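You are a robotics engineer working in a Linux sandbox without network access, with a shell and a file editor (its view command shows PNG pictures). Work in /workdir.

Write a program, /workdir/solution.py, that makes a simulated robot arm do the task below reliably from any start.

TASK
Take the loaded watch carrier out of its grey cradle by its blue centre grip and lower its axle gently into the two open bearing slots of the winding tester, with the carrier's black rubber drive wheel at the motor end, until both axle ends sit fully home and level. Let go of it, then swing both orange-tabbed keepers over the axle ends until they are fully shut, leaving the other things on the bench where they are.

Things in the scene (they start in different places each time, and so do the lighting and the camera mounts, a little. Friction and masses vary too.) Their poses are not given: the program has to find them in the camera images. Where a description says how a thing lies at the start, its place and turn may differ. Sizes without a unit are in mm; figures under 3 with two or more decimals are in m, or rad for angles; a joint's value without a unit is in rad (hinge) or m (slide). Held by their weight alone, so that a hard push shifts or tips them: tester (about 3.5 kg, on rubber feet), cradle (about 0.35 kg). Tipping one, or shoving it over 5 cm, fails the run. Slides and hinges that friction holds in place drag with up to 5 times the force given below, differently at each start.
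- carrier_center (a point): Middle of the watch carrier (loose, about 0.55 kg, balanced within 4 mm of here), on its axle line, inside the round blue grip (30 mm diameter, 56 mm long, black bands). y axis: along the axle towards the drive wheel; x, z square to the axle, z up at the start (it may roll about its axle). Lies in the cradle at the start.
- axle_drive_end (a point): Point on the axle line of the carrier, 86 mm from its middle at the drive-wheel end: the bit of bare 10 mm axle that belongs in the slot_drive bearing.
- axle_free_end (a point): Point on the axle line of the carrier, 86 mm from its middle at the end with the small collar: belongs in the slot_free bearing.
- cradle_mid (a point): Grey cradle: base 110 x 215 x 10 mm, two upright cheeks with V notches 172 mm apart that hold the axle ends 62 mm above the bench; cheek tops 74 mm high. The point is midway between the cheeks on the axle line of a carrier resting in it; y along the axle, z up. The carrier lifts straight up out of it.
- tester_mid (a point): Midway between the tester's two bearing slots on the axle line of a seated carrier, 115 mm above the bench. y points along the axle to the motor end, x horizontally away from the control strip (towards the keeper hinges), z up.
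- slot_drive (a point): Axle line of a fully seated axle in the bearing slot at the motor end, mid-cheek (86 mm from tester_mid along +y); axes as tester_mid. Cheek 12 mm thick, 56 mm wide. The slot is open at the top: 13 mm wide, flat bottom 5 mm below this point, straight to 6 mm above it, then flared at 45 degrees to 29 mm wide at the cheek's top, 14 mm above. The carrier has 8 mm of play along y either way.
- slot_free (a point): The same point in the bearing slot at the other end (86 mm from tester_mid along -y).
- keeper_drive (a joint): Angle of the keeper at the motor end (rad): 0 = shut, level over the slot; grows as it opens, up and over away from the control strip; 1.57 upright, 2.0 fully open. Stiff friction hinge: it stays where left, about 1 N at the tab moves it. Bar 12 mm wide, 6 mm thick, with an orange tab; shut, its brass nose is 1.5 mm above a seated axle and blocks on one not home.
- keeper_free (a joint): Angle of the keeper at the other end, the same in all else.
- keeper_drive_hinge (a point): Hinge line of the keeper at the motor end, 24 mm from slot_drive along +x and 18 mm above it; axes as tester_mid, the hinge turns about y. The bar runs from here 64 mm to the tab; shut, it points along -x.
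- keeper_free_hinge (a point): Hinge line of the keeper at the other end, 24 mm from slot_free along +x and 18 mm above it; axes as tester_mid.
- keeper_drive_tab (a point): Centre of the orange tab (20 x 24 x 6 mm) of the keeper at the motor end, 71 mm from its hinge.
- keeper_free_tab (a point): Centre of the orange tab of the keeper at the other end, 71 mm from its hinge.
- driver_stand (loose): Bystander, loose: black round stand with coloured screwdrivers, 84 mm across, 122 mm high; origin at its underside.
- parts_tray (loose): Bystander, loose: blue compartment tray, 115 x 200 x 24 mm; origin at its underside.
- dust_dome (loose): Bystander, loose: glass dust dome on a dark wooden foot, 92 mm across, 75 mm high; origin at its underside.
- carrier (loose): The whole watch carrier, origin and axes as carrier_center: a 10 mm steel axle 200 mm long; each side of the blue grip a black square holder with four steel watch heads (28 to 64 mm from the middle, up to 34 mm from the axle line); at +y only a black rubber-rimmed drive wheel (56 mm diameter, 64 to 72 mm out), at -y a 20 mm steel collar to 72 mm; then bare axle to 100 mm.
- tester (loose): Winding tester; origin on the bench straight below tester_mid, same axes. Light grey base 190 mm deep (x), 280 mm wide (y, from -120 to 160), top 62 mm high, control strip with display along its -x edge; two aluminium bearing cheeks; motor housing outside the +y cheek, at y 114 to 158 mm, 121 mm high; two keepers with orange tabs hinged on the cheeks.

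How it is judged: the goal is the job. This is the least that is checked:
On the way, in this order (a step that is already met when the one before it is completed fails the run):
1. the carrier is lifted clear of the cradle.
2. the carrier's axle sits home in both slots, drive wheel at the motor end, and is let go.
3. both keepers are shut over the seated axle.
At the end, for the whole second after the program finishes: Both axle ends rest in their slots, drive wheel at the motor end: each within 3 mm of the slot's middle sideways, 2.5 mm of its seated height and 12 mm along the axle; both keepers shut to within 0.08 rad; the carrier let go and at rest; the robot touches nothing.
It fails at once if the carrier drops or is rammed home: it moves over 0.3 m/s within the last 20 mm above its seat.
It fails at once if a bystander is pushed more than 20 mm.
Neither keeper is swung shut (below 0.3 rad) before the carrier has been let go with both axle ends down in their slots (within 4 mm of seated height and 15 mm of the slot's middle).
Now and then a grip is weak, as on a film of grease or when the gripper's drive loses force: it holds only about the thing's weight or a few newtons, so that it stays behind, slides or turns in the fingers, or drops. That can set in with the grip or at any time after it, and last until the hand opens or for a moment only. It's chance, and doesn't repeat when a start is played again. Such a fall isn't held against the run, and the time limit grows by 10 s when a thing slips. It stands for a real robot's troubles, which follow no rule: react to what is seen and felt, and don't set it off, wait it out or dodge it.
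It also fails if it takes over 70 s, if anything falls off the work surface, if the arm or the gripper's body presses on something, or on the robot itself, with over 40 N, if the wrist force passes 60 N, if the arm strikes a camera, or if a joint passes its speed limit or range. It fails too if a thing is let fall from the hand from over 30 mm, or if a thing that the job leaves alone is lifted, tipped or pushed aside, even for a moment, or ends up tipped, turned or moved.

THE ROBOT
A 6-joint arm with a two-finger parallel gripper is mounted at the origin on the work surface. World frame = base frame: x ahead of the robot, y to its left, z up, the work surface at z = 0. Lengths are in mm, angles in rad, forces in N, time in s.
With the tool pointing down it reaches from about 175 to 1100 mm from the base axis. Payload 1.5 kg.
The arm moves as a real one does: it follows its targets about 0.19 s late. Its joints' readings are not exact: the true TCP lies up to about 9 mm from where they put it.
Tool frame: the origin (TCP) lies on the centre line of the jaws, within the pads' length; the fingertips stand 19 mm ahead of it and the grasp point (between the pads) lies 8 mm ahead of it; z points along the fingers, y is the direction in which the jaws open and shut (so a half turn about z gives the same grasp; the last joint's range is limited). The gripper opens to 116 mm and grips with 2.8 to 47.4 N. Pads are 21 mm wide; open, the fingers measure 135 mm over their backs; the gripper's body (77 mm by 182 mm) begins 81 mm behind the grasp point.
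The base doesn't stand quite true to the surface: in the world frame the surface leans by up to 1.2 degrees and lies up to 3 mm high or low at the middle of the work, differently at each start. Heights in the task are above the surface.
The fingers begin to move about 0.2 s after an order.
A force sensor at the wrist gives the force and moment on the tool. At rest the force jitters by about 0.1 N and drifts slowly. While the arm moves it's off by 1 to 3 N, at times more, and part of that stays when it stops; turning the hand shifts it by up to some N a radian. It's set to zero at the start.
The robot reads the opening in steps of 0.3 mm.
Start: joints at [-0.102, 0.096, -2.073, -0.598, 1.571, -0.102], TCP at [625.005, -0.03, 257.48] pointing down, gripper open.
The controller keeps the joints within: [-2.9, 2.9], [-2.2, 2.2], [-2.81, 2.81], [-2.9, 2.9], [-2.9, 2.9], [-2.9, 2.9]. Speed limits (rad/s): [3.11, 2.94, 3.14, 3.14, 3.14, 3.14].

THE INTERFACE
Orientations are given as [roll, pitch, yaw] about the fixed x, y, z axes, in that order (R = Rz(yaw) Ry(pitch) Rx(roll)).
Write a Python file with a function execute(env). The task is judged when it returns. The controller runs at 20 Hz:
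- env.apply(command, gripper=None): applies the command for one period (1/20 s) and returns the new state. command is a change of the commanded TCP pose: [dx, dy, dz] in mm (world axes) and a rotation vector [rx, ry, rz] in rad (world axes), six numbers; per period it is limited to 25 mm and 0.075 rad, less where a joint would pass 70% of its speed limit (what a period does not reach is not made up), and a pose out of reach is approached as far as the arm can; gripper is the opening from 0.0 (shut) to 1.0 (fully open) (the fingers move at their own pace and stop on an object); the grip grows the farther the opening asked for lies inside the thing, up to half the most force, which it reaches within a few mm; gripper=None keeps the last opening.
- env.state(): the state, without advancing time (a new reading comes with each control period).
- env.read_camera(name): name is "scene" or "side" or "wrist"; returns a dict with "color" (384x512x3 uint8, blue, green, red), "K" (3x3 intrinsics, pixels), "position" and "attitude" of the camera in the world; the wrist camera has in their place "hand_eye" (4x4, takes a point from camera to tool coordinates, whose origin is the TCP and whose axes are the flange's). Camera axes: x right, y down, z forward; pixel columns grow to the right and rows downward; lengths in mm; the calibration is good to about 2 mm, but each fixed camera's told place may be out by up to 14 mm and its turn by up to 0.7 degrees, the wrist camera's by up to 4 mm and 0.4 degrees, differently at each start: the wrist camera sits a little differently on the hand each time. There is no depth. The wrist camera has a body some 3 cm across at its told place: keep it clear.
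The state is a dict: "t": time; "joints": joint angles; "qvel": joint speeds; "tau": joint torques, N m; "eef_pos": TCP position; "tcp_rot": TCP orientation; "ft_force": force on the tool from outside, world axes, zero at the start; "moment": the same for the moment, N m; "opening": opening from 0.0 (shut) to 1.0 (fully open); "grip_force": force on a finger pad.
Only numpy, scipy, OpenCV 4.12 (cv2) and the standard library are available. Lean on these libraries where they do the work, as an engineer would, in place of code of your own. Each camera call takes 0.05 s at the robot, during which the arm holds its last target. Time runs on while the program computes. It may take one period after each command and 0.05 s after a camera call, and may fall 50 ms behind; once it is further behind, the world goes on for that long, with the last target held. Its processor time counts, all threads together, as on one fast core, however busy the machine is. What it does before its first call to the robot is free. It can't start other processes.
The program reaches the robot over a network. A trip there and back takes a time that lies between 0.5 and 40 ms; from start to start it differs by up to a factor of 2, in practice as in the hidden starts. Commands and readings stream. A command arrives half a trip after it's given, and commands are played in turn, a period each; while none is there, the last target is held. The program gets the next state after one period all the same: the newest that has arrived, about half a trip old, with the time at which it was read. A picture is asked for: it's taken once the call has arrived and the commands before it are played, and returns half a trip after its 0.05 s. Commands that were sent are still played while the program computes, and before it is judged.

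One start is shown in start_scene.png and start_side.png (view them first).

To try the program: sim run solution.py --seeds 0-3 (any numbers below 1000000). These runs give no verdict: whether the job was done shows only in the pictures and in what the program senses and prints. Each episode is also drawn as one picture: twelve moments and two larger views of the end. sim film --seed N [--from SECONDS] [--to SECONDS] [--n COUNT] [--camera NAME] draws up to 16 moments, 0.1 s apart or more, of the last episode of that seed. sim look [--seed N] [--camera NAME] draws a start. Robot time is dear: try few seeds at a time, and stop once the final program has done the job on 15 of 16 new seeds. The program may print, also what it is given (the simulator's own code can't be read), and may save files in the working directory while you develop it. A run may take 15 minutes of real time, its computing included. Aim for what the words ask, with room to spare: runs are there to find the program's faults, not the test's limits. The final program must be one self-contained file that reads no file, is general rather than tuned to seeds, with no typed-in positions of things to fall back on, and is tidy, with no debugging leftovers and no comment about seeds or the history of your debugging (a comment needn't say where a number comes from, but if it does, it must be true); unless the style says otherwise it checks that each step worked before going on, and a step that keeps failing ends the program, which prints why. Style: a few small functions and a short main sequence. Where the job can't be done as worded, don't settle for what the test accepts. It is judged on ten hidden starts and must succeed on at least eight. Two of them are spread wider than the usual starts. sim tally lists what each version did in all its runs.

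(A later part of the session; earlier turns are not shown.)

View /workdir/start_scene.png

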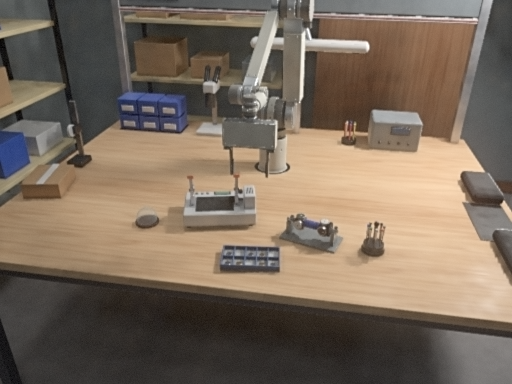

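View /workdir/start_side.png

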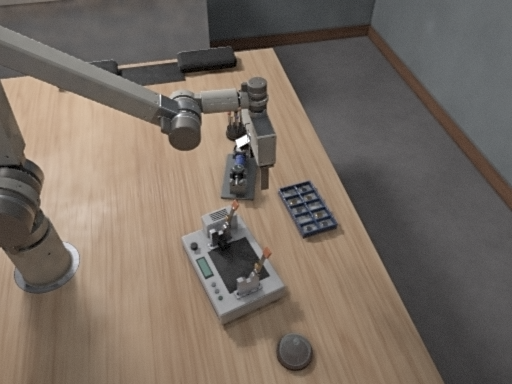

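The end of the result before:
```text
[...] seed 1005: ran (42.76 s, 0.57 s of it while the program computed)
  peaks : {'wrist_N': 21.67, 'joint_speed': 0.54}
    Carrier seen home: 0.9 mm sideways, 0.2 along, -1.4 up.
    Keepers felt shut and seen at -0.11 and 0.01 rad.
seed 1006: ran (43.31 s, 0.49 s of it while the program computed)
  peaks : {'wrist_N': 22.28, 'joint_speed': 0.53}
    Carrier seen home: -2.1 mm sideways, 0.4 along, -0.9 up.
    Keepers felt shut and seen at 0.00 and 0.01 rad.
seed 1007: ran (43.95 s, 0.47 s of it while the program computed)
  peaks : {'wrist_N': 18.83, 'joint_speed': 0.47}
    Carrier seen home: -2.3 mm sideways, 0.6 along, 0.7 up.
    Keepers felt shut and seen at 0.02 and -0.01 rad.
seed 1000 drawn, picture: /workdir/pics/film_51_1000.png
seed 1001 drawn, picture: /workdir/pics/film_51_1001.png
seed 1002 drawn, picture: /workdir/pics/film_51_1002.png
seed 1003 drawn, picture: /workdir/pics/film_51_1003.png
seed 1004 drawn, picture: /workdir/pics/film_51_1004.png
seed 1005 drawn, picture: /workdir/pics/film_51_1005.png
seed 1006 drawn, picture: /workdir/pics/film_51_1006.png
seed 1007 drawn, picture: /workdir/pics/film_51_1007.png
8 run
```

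```bash
cd /workdir; sim run solution.py --seeds 1008-1015 | sed 's/(forces smo.*limit)//' | grep -v -e printed: -e drawn; python3 - <<'E'
import cv2,numpy as np,glob
I=[];S=[];B=[]
for s in range(1000,1016):
    J=cv2.imread(glob.glob(f'pics/film_*_{s}.png')[0]); I.append(J[675:,:500])
    B.append(np.hstack([cv2.resize(J[y+70:y+170,x+40:x+280],None,fx=2,fy=2,interpolation=cv2.INTER_CUBIC) for y,x in((0,0),(450,900))]))
cv2.imwrite('m0.png',np.vstack([np.hstack(I[i:i+4]) for i in range(0,16,4)]))
cv2.imwrite('m1.png',np.vstack([np.hstack(B[i:i+2]) for i in range(0,16,2)]))
E
sim tally
```

View /workdir/m0.png

View /workdir/m1.png

```text
seed 1008: ran (43.47 s, 0.68 s of it while the program computed)
  peaks : {'wrist_N': 22.12, 'joint_speed': 0.34}
    Carrier seen home: -1.8 mm sideways, 1.6 along, -1.5 up.
    Keepers felt shut and seen at -0.09 and 0.04 rad.
seed 1009: ran (43.68 s, 0.45 s of it while the program computed)
  peaks : {'wrist_N': 21.06, 'joint_speed': 0.3}
    Carrier seen home: 0.4 mm sideways, -1.0 along, -0.2 up.
    Keepers felt shut and seen at 0.01 and 0.00 rad.
seed 1010: ran (43.67 s, 0.38 s of it while the program computed)
  peaks : {'wrist_N': 24.49, 'joint_speed': 0.31}
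    Carrier seen home: 1.1 mm sideways, -1.8 along, -1.1 up.
    Keepers felt shut and seen at -0.07 and 0.03 rad.
seed 1011: ran (43.12 s, 0.33 s of it while the program computed)
  peaks : {'wrist_N': 19.74, 'joint_speed': 0.5}
    Carrier seen home: -2.2 mm sideways, 0.4 along, 0.3 up.
    Keepers felt shut and seen at 0.01 and -0.01 rad.
seed 1012: ran (43.04 s, 0.5 s of it while the program computed)
  peaks : {'wrist_N': 19.0, 'joint_speed': 0.49}
    Carrier seen home: -0.9 mm sideways, 0.4 along, -1.2 up.
    Keepers felt shut and seen at -0.02 and -0.01 rad.
seed 1013: ran (42.46 s, 0.51 s of it while the program computed)
  peaks : {'wrist_N': 24.47, 'joint_speed': 0.38}
    Carrier seen home: 2.1 mm sideways, 0.6 along, -1.3 up.
    Keepers felt shut and seen at -0.03 and 0.00 rad.
seed 1014: ran (42.03 s, 0.38 s of it while the program computed)
  peaks : {'wrist_N': 21.7, 'joint_speed': 0.32}
    Carrier seen home: -2.4 mm sideways, 0.0 along, -0.3 up.
    Keepers felt shut and seen at -0.06 and 0.01 rad.
seed 1015: ran (44.07 s, 0.53 s of it while the program computed)
  peaks : {'wrist_N': 22.94, 'joint_speed': 0.52}
    Carrier seen home: -2.8 mm sideways, -0.7 along, -2.1 up.
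    Keepers felt shut and seen at 0.01 and 0.00 rad.
8 run
version 1, probe.py: 2 runs, on seeds 0-1; peak wrist force 1 N, highest fall 0 mm, largest shift of a thing to be left alone 0 mm
version 2, probe2.py: 2 runs, on seeds 2-3; peak wrist force 15 N, highest fall 0 mm, largest shift of a thing to be left alone 0 mm
version 3, dev.py: 2 runs, on seeds 0-1; peak wrist force 29 N, highest fall 0 mm, largest shift of a thing to be left alone 0 mm
version 4, dev.py: 6 runs, on seeds 2-7; peak wrist force 23 N, highest fall 0 mm, largest shift of a thing to be left alone 0 mm
version 5, dev.py: 8 runs, on seeds 8-15; peak wrist force 27 N, highest fall 0 mm, largest shift of a thing to be left alone 0 mm
version 6, dev.py: 4 runs, on seeds 0-3; peak wrist force 61 N, highest fall 112 mm, largest shift of a thing to be left alone 0 mm
version 7, dev.py: 4 runs, on seeds 0-3; peak wrist force 23 N, highest fall 116 mm, largest shift of a thing to be left alone 0 mm
version 8, dev.py: 6 runs, on seeds 4-9; peak wrist force 60 N, highest fall 73 mm, largest shift of a thing to be left alone 0 mm
version 9, dev.py: 6 runs, on seeds 4-9; peak wrist force 33 N, highest fall 100 mm, largest shift of a thing to be left alone 0 mm
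version 10, dev.py: 2 runs, on seeds 16-17; peak wrist force 26 N, highest fall 0 mm, largest shift of a thing to be left alone 0 mm
version 11, dev.py: 1 runs, on seeds 7; peak wrist force 22 N, highest fall 74 mm, largest shift of a thing to be left alone 0 mm
version 12, solution.py as it stands: 16 runs, on seeds 1000-1015; peak wrist force 26 N, highest fall 0 mm, largest shift of a thing to be left alone 0 mm
```

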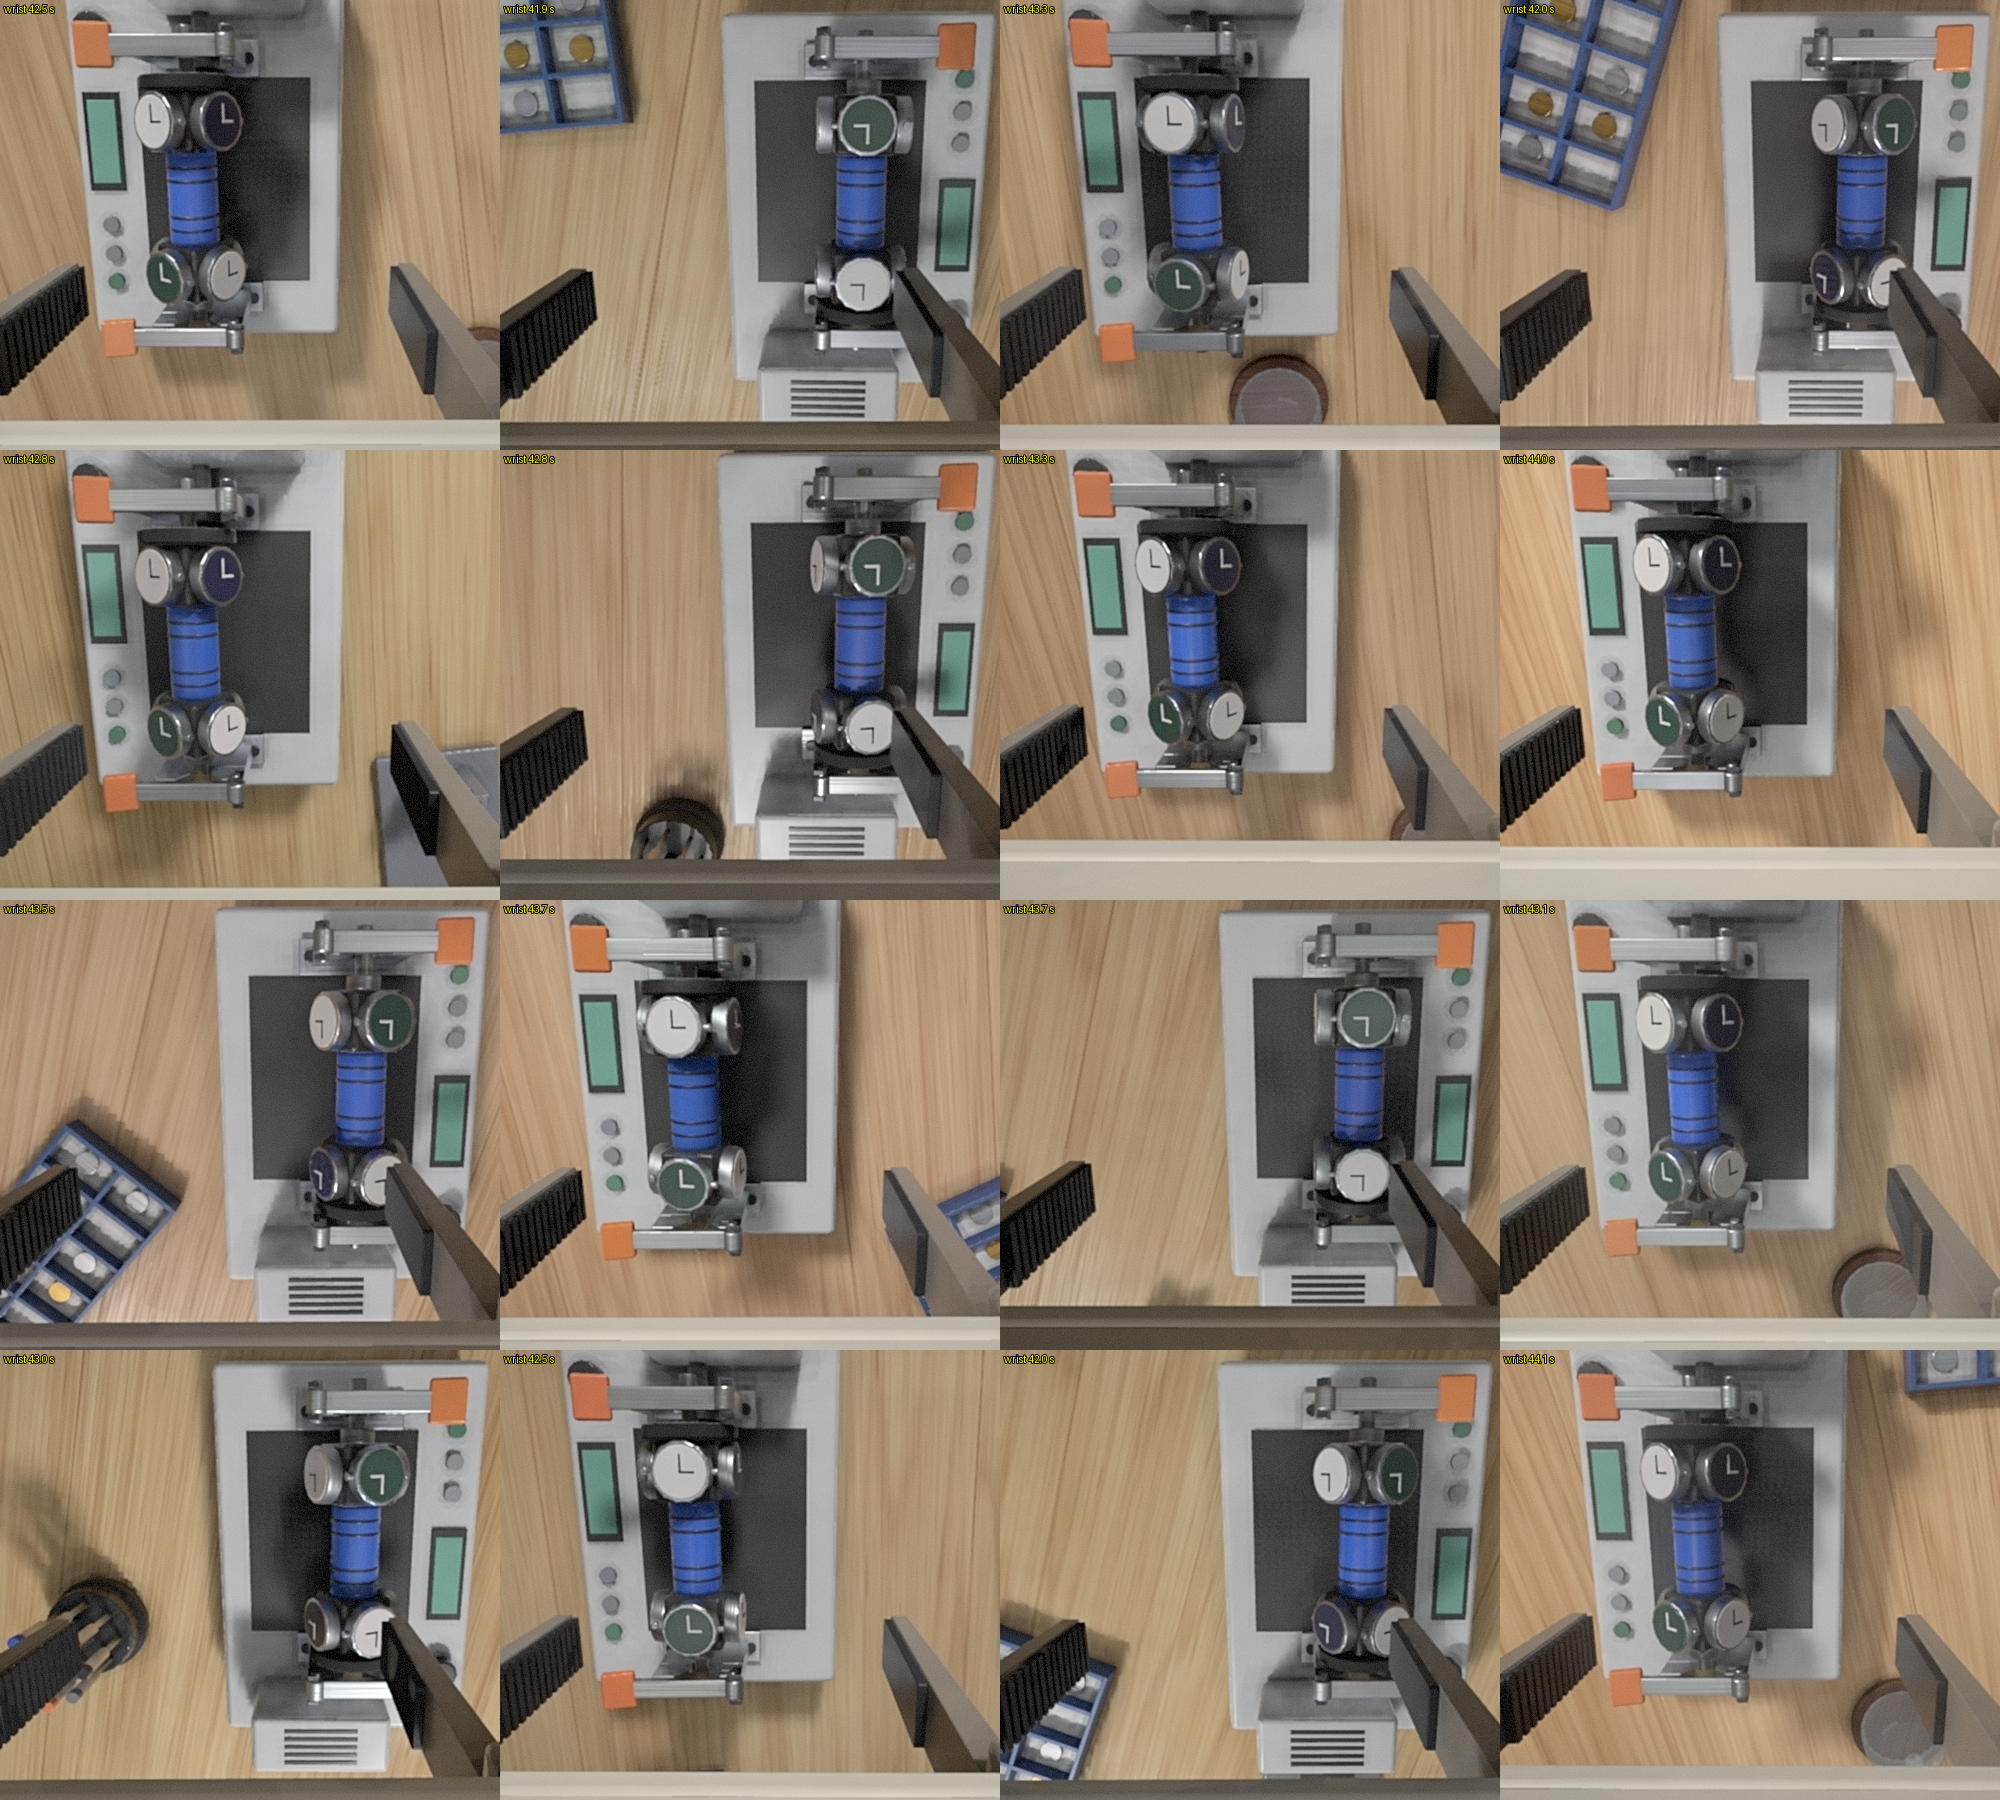

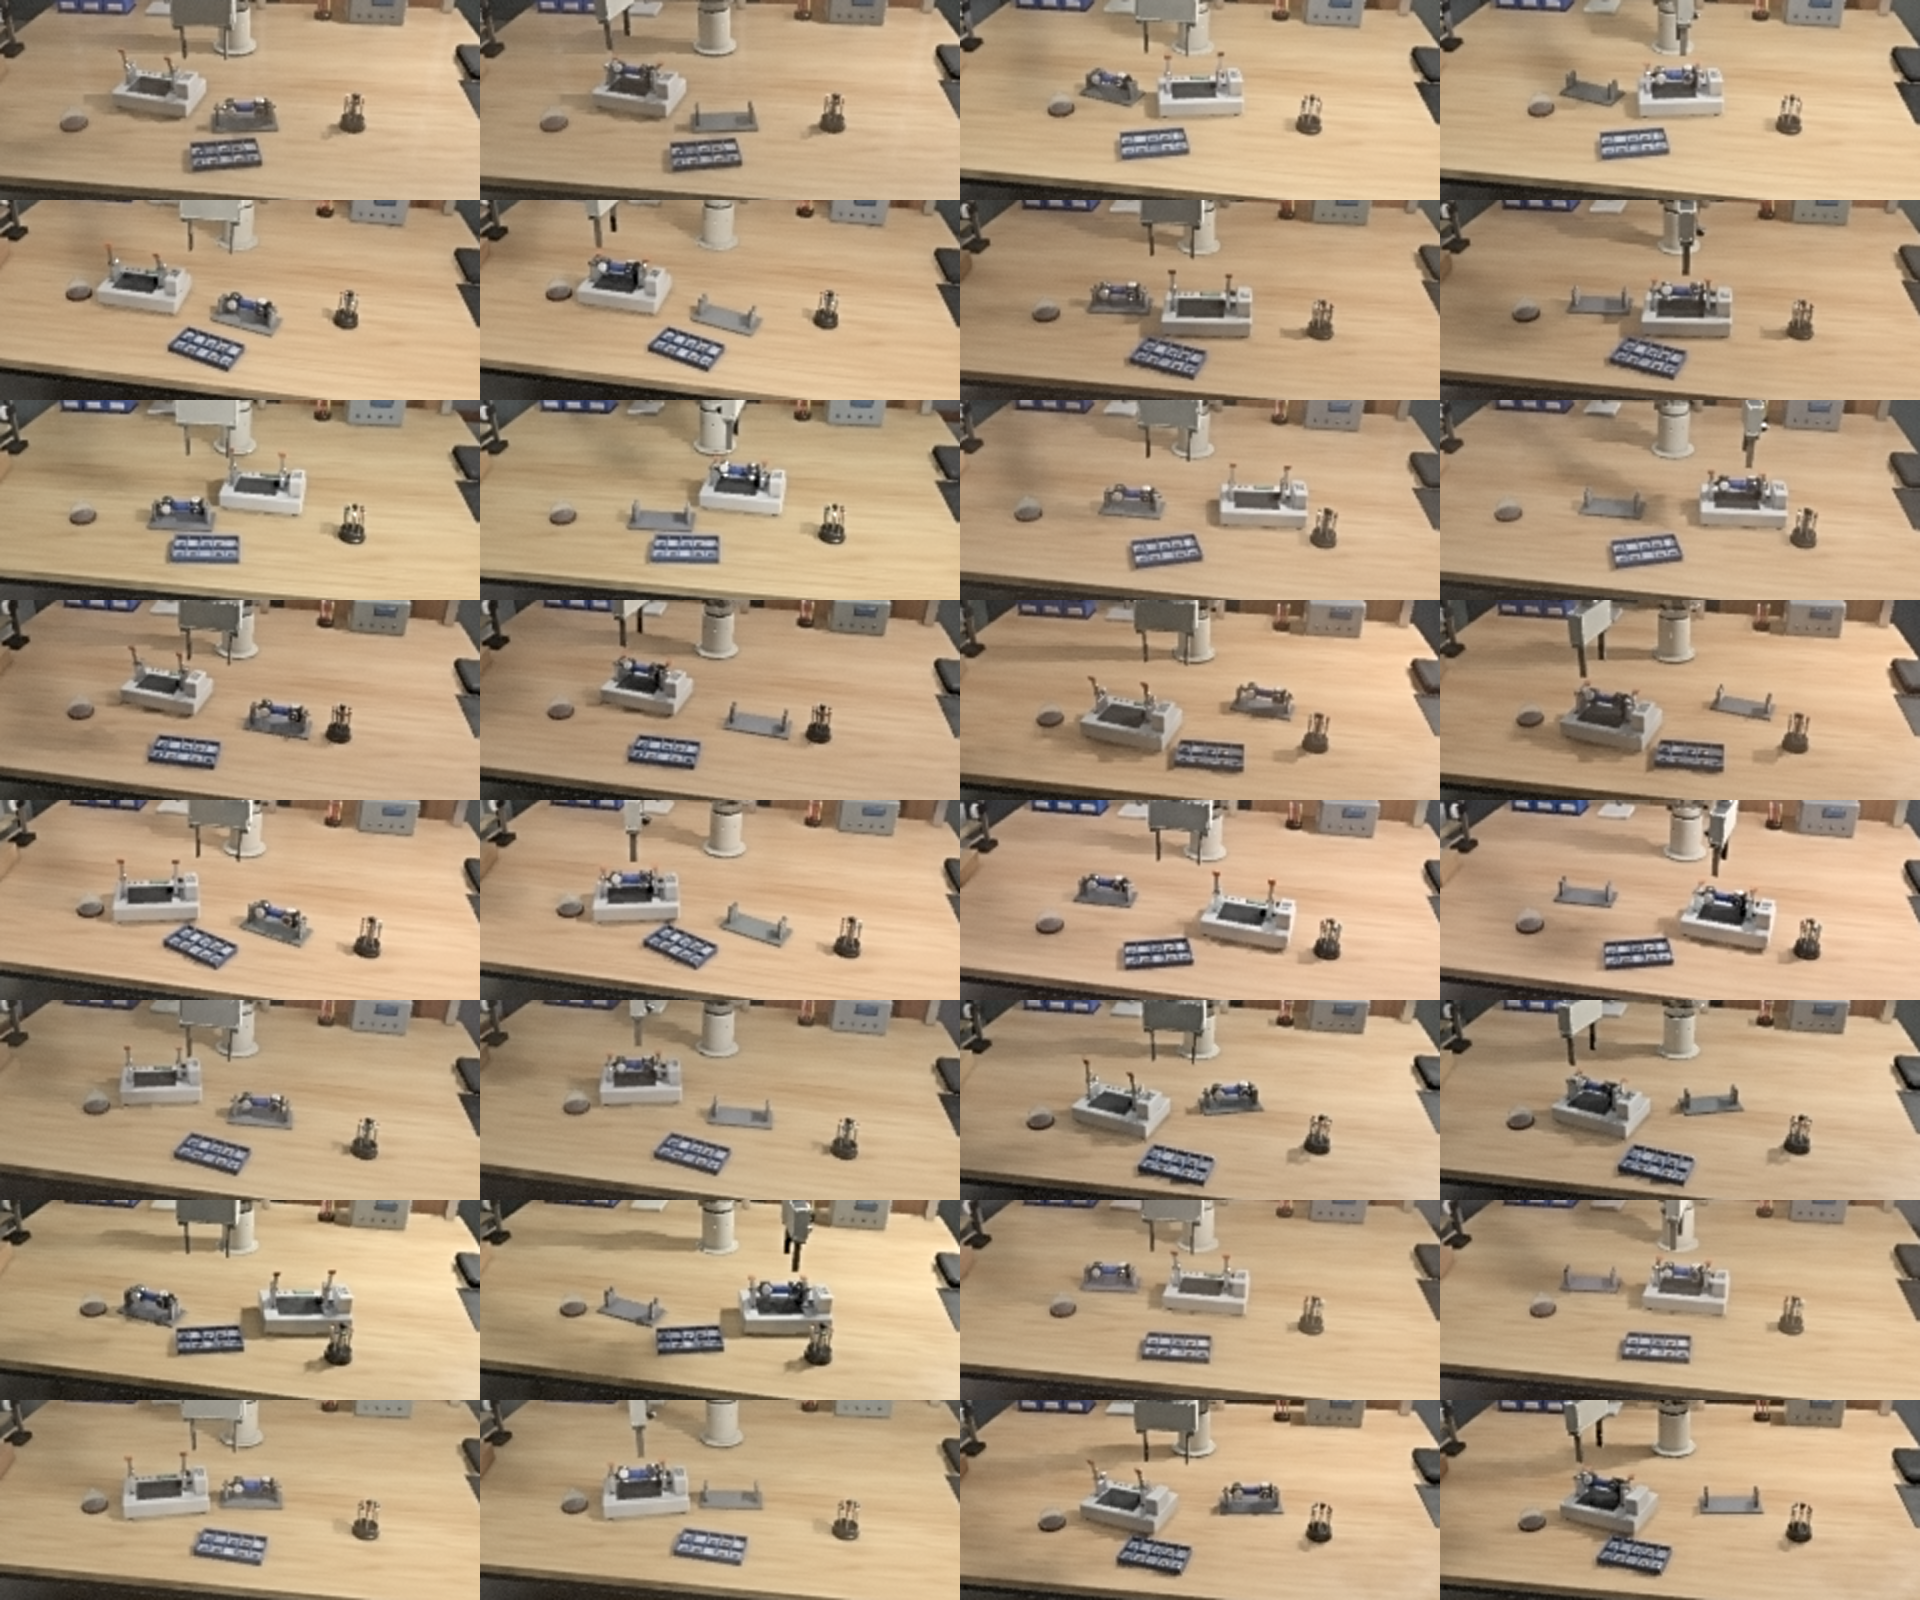

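```bash
cd /workdir; sim film --seed 1000 --from 41.5 --to 42.5 --n 4 --camera wrist; sim film --seed 1015 --from 43.05 --to 44.05 --n 4 --camera wrist; sim film --seed 1000 --from 22 --to 27 --n 12 --camera wrist; python3 - <<'E'
import cv2,numpy as np,glob,os
F=sorted(glob.glob('pics/part_*'),key=os.path.getmtime)[-3:]
I=[cv2.imread(f) for f in F];print(F,[i.shape for i in I])
w=max(i.shape[1] for i in I)
cv2.imwrite('m.png',np.vstack([np.pad(i,((0,0),(0,w-i.shape[1]),(0,0))) for i in I]))
E
```

View /workdir/m.png

```text
picture: /workdir/pics/part_2_1000.png
picture: /workdir/pics/part_3_1015.png
picture: /workdir/pics/part_4_1000.png
['pics/part_2_1000.png', 'pics/part_3_1015.png', 'pics/part_4_1000.png'] [(900, 1200, 3), (900, 1200, 3), (675, 1200, 3)]
```

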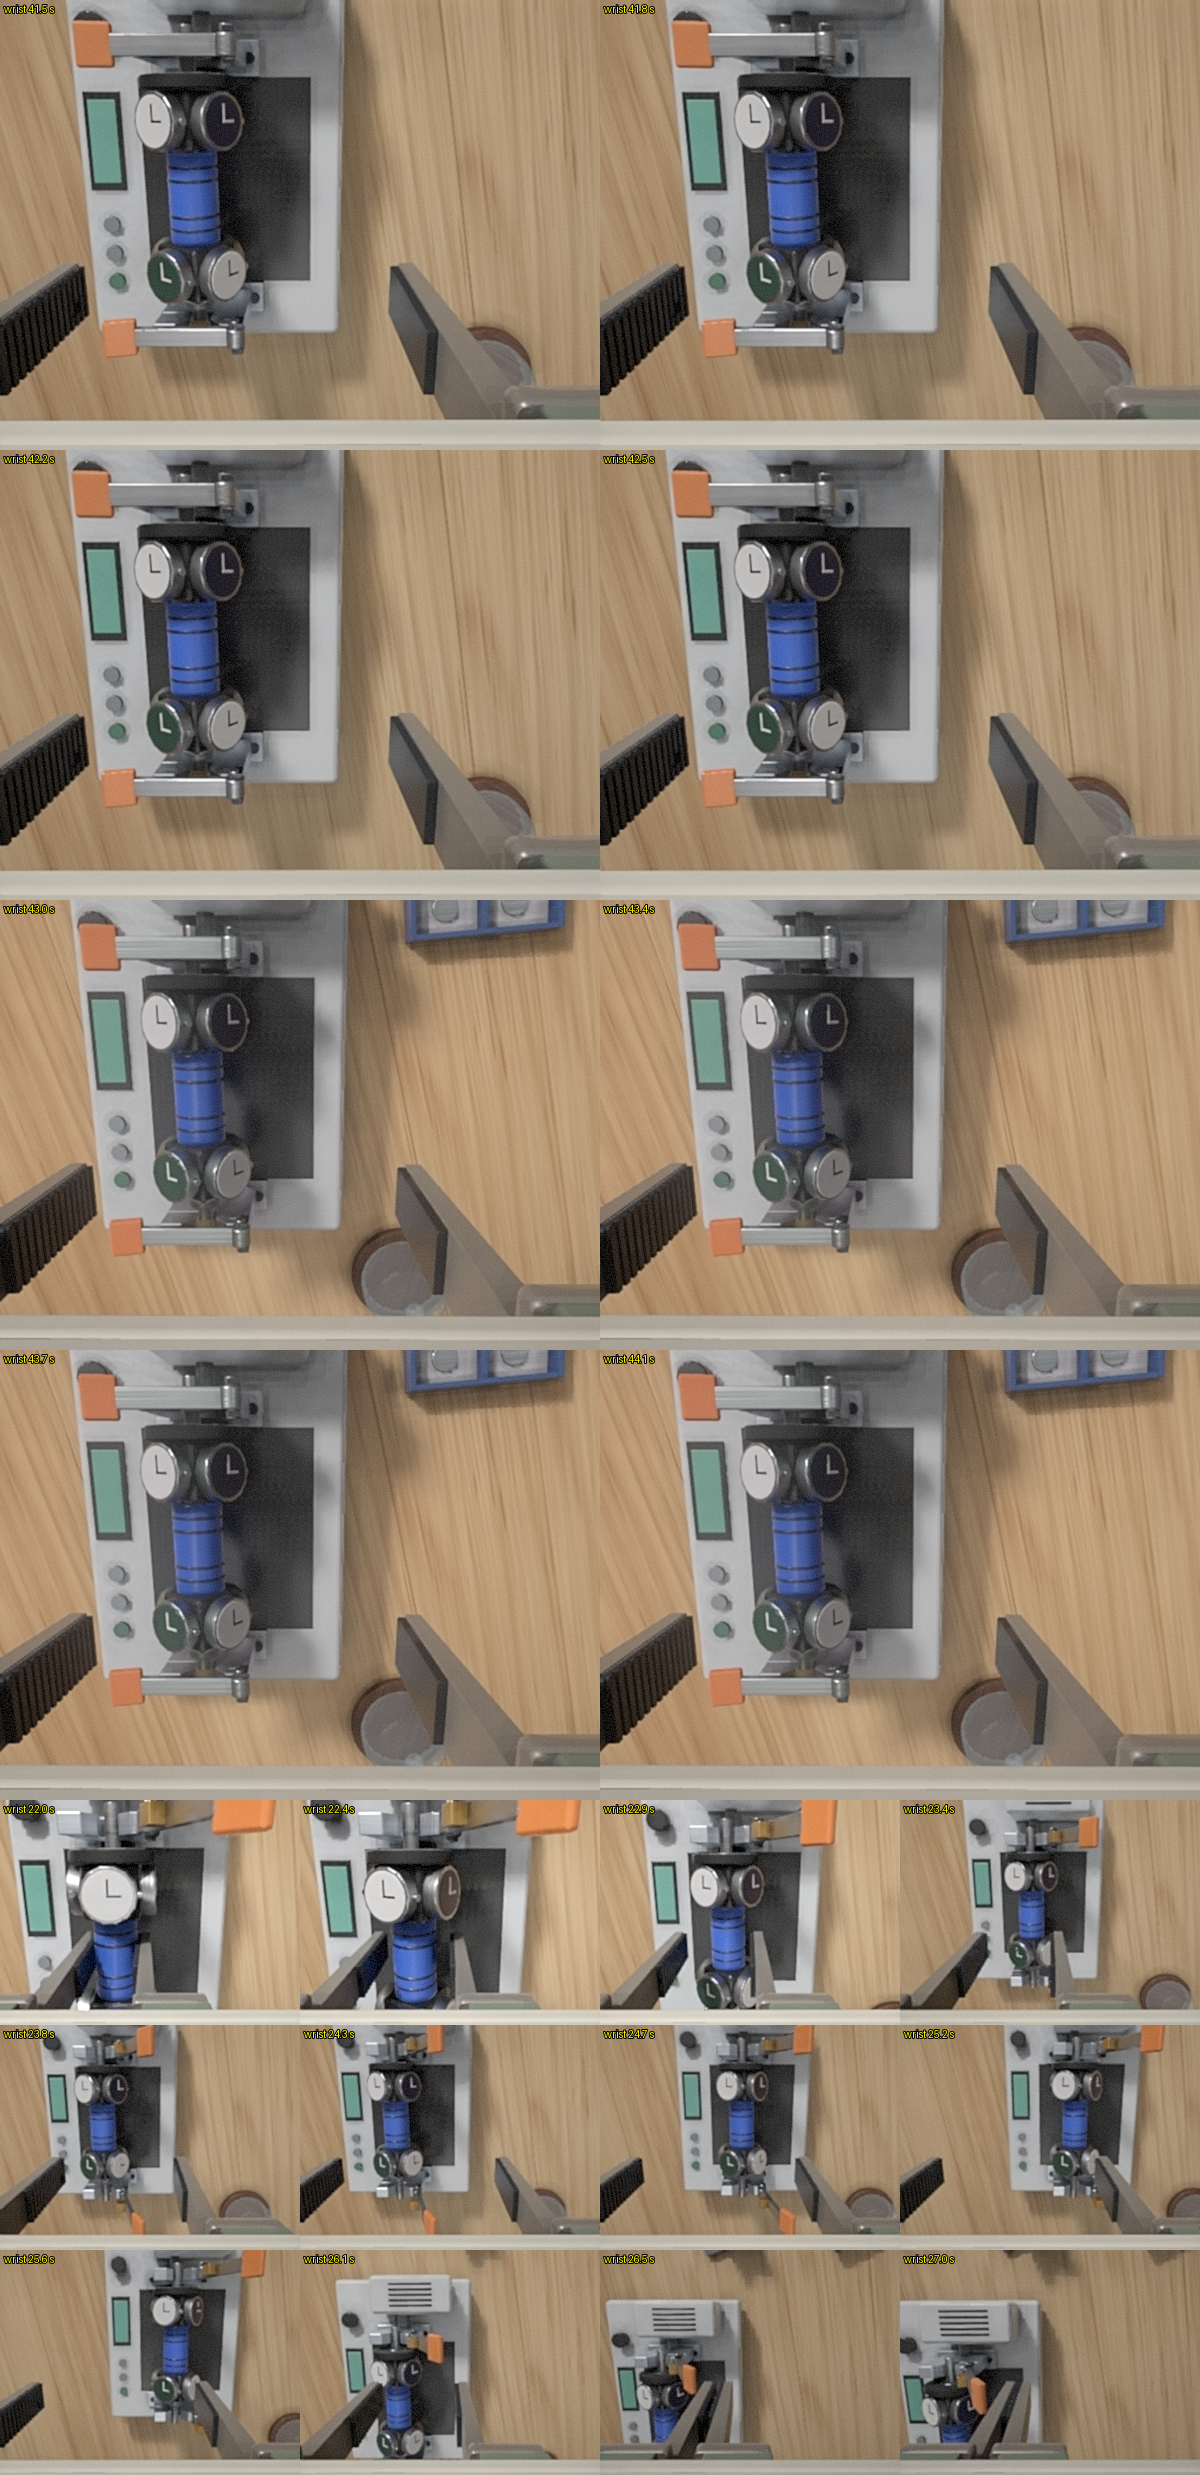

